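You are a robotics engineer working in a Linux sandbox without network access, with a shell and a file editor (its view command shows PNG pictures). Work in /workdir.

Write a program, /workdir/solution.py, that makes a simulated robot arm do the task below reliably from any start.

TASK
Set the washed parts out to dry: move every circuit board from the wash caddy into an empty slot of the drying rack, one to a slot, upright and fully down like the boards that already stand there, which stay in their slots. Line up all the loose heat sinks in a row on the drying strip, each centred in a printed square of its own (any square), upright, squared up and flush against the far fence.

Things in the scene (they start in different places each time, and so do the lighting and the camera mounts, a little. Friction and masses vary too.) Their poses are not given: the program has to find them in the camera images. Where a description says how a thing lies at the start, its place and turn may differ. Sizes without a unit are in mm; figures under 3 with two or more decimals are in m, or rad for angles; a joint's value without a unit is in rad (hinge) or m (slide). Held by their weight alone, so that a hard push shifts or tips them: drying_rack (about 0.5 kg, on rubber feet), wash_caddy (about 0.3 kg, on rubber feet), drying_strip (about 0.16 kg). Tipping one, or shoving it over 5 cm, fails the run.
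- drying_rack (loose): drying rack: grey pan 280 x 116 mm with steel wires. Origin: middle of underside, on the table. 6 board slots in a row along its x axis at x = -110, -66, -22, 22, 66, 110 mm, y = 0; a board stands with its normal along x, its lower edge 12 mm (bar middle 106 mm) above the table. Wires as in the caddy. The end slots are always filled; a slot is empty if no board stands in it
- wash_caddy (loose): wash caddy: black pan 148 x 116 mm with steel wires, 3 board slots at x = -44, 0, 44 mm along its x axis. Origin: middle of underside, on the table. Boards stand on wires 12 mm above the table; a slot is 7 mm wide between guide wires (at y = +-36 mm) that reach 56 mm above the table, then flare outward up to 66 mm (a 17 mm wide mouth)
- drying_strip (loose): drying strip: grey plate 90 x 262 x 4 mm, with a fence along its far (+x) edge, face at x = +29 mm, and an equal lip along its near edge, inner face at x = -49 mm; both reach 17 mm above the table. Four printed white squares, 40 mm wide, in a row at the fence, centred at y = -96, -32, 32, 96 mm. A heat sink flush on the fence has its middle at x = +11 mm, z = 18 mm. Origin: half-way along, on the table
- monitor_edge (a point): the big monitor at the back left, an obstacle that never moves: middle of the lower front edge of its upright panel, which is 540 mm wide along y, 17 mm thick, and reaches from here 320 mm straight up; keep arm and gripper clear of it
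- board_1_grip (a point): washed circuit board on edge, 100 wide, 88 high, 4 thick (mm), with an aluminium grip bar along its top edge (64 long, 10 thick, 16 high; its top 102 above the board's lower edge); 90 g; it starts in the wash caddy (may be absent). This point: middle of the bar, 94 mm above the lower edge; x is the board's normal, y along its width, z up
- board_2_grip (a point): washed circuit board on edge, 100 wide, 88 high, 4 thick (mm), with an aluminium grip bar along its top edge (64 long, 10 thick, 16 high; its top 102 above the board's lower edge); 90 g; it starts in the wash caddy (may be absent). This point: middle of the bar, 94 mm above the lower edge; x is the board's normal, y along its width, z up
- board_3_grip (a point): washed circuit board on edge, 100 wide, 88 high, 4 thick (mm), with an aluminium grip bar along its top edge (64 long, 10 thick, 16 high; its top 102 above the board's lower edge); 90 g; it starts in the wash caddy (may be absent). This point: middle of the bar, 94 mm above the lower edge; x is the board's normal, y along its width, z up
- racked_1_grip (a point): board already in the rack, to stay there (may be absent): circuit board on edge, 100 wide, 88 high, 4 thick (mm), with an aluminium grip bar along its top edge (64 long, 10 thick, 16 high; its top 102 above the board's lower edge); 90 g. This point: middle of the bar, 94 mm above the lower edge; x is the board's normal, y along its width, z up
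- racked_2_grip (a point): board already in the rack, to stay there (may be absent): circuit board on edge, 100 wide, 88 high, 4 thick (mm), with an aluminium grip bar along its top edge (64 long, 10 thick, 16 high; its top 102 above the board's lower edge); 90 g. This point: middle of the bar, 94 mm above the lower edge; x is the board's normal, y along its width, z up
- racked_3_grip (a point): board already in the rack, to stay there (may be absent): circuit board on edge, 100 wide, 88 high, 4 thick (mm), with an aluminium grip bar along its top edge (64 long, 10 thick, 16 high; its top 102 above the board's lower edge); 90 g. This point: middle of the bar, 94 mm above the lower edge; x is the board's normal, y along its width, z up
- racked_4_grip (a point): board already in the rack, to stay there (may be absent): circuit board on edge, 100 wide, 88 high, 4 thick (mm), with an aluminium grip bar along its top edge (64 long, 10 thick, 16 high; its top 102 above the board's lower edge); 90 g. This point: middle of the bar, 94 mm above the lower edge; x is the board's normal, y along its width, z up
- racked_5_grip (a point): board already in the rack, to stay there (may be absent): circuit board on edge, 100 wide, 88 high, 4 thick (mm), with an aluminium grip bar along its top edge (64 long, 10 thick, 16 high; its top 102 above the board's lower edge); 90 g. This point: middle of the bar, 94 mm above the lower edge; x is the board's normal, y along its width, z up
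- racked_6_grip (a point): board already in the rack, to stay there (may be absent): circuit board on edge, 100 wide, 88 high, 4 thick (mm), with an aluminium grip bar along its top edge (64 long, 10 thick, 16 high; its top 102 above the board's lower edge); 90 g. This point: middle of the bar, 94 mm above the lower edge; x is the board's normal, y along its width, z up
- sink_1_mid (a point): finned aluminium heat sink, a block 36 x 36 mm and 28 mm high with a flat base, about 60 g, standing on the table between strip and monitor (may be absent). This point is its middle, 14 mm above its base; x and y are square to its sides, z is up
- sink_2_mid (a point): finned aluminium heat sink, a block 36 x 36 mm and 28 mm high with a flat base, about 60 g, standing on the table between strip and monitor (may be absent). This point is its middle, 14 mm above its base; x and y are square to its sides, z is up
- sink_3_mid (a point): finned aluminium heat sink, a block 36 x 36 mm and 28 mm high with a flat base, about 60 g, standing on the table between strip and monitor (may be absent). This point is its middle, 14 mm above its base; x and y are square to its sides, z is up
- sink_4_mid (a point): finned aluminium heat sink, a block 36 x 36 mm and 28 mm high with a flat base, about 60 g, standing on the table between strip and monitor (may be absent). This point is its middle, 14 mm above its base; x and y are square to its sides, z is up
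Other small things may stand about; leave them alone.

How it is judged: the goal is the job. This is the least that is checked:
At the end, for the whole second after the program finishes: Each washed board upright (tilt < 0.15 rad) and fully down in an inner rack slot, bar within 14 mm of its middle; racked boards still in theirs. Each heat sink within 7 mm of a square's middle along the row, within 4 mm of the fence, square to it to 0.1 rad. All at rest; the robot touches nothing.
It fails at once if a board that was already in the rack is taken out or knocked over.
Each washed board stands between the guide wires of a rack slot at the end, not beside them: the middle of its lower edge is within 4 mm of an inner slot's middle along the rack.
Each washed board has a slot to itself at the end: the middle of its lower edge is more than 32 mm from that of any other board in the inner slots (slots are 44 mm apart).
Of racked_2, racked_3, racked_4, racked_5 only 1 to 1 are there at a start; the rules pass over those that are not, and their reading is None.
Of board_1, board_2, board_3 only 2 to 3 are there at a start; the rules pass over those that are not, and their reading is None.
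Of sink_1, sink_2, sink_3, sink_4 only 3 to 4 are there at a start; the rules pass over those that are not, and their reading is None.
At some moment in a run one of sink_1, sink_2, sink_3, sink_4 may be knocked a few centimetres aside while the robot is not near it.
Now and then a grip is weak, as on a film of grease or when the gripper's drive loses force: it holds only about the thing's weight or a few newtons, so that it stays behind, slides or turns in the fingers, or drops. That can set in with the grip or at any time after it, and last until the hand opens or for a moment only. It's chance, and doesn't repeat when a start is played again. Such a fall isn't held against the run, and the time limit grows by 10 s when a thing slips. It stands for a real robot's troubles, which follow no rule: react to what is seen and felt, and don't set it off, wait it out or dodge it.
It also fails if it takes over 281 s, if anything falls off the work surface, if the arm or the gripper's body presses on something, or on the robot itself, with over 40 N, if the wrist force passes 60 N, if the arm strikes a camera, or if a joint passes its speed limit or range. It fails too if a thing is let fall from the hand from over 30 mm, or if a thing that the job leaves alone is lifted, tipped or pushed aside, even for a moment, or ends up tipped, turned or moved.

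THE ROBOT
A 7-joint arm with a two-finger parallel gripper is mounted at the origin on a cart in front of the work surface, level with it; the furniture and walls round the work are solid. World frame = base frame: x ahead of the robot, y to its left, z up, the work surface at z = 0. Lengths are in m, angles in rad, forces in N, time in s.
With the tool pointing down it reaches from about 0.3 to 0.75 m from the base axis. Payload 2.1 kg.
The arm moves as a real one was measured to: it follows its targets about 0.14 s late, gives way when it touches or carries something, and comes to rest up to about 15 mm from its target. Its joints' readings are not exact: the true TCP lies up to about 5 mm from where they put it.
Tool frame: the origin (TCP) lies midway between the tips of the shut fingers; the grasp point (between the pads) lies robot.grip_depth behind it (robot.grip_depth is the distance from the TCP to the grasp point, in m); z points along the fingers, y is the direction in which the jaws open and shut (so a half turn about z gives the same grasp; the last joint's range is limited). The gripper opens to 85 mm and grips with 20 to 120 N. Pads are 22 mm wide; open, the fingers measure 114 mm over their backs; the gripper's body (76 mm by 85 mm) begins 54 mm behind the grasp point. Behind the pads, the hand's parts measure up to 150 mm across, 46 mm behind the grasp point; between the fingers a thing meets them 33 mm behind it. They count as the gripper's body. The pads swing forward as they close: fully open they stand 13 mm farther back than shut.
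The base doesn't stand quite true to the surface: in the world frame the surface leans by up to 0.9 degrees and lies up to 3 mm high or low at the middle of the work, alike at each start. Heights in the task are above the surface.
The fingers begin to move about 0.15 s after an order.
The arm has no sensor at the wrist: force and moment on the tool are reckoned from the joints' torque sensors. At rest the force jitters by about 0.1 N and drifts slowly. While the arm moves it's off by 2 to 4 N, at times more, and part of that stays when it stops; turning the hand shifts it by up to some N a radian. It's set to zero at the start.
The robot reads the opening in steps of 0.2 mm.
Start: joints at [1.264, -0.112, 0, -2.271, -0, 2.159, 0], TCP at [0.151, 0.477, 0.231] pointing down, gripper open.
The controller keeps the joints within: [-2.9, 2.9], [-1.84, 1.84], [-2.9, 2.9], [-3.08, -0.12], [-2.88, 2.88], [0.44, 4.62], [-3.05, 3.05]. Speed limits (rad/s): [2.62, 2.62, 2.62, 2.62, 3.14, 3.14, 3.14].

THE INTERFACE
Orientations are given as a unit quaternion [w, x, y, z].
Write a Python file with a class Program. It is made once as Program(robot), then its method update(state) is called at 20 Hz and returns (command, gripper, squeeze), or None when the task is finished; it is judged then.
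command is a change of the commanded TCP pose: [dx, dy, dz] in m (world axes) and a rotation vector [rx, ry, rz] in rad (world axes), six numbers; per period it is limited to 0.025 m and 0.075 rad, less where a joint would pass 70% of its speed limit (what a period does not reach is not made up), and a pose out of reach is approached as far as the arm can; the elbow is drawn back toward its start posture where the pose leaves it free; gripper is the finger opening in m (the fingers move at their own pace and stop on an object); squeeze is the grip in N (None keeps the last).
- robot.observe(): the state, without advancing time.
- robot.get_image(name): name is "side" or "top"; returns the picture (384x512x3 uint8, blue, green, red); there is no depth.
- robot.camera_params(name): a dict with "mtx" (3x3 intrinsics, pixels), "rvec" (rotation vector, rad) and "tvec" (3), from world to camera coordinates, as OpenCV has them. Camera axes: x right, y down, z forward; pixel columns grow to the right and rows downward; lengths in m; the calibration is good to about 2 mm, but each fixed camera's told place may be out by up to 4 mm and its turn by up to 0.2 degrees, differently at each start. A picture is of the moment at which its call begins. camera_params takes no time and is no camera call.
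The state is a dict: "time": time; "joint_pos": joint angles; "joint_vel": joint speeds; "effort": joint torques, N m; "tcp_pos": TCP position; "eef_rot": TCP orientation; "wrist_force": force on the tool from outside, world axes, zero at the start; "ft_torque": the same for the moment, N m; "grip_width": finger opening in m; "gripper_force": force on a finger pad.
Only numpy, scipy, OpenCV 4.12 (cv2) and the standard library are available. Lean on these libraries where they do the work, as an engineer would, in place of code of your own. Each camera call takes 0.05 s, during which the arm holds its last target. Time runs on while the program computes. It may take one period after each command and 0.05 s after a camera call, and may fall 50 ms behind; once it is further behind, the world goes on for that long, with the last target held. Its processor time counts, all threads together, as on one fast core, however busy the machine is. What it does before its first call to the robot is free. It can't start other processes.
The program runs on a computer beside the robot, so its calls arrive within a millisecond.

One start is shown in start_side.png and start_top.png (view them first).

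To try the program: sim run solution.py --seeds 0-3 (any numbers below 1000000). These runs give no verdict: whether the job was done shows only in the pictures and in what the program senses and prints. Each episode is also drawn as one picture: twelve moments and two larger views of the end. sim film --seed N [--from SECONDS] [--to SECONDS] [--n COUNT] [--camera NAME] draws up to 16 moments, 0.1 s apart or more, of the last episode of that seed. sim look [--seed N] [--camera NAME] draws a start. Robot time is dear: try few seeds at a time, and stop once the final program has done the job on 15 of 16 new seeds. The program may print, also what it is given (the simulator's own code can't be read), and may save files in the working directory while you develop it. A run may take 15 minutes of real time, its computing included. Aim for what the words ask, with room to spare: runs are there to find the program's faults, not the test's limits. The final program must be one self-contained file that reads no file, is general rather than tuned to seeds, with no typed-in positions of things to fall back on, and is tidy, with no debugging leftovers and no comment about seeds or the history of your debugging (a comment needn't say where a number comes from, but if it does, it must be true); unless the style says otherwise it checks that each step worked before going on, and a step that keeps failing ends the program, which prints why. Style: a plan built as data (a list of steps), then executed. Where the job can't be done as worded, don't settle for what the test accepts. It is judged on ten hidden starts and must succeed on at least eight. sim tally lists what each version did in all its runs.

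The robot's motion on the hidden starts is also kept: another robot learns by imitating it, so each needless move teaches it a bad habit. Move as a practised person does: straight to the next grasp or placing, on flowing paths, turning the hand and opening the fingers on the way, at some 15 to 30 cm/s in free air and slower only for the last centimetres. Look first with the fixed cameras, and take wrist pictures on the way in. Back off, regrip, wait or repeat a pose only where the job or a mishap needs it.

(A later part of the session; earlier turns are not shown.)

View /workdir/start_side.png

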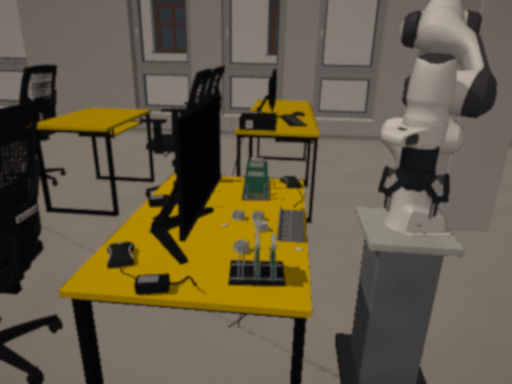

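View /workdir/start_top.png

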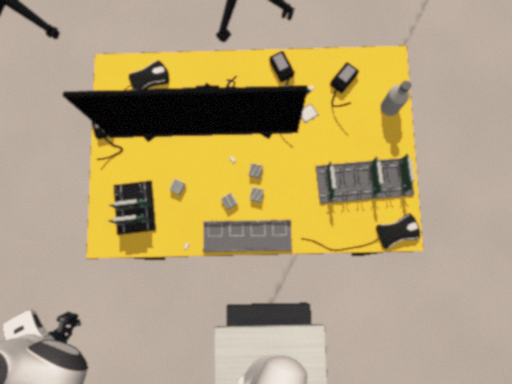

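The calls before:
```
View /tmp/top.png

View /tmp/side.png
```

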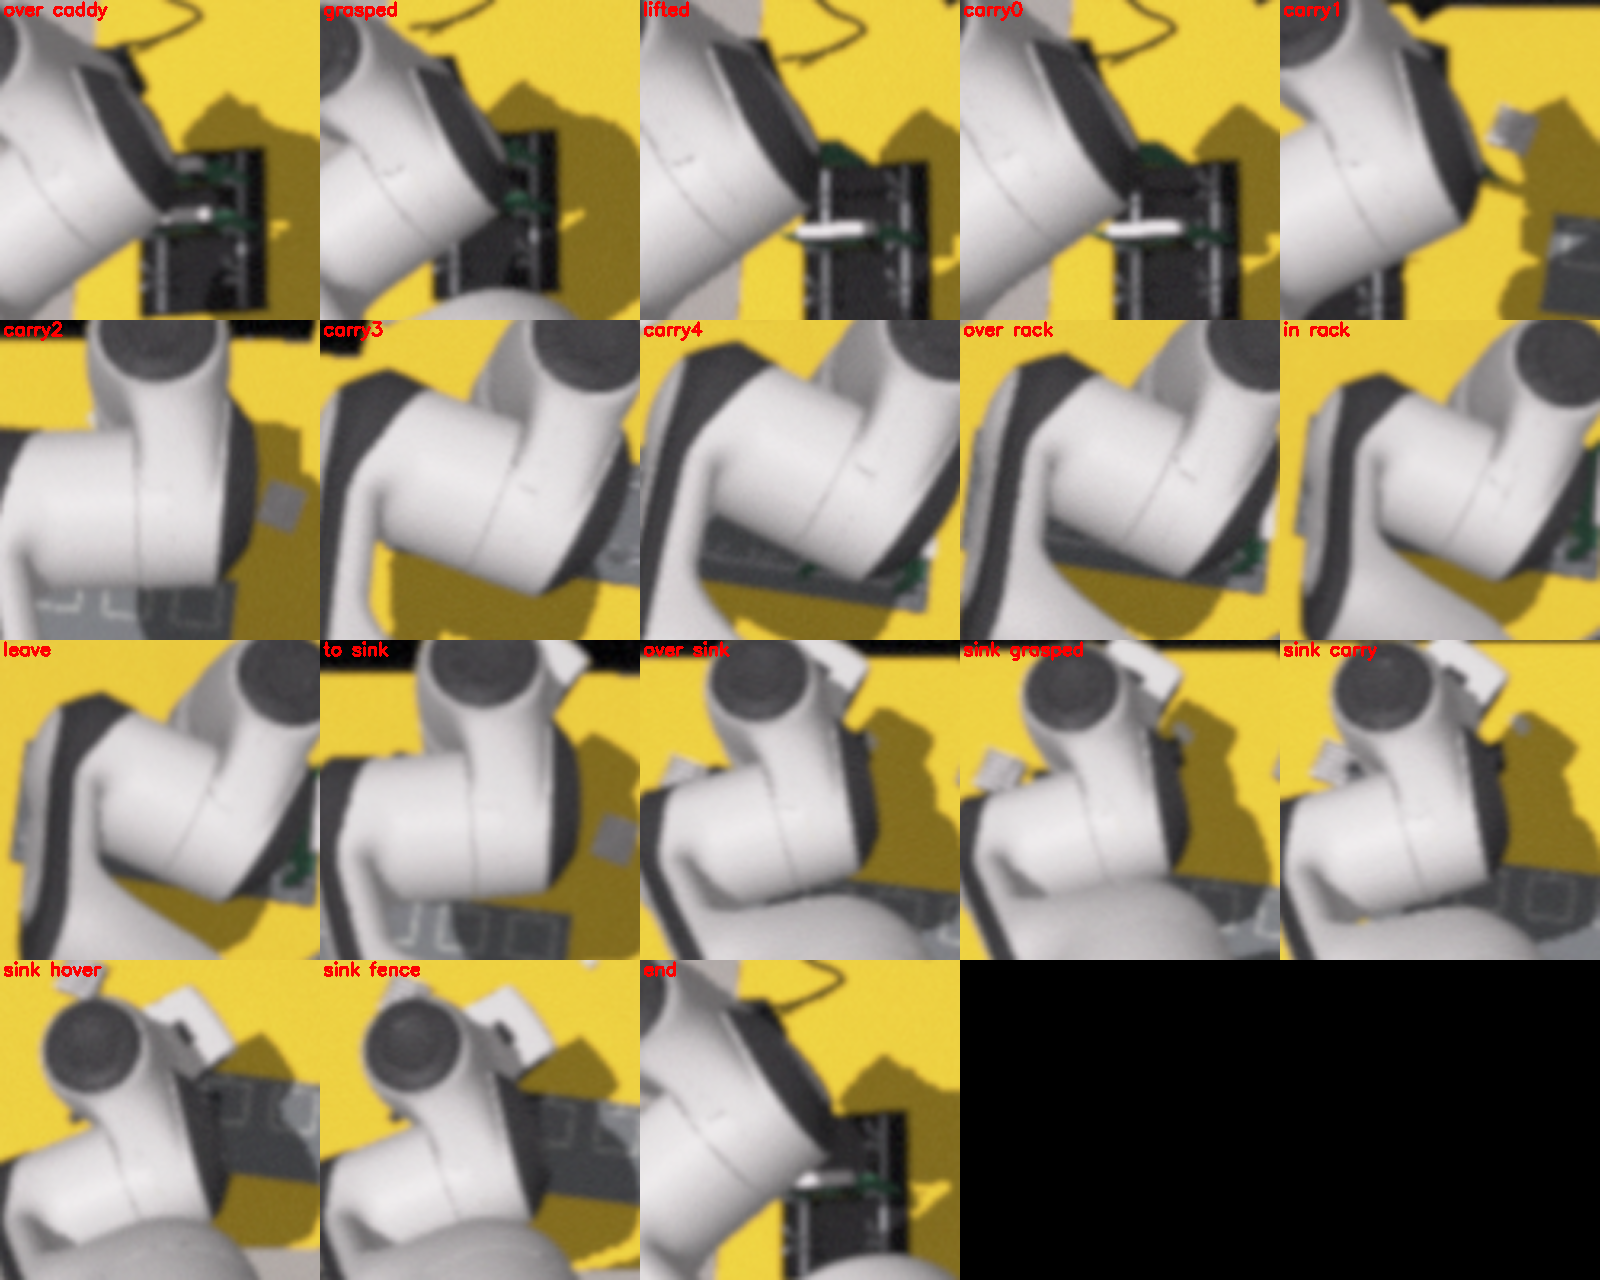

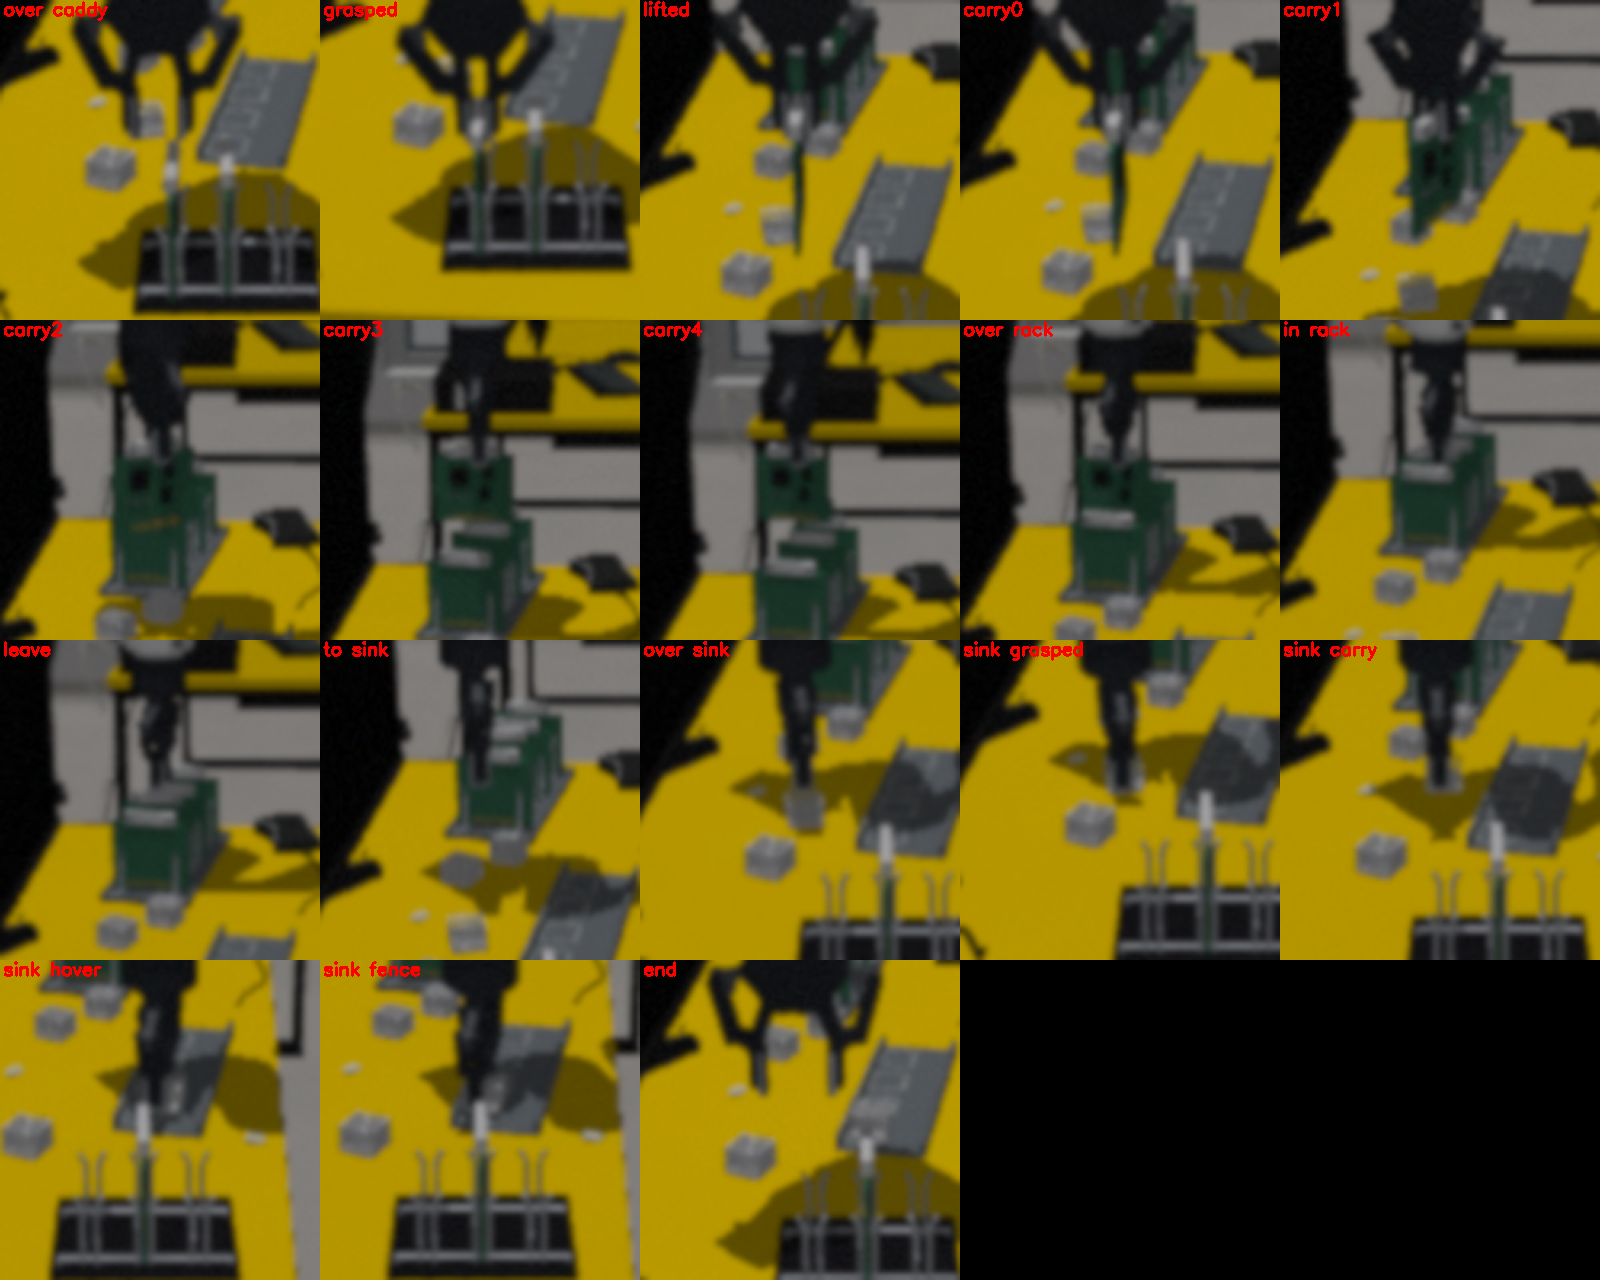

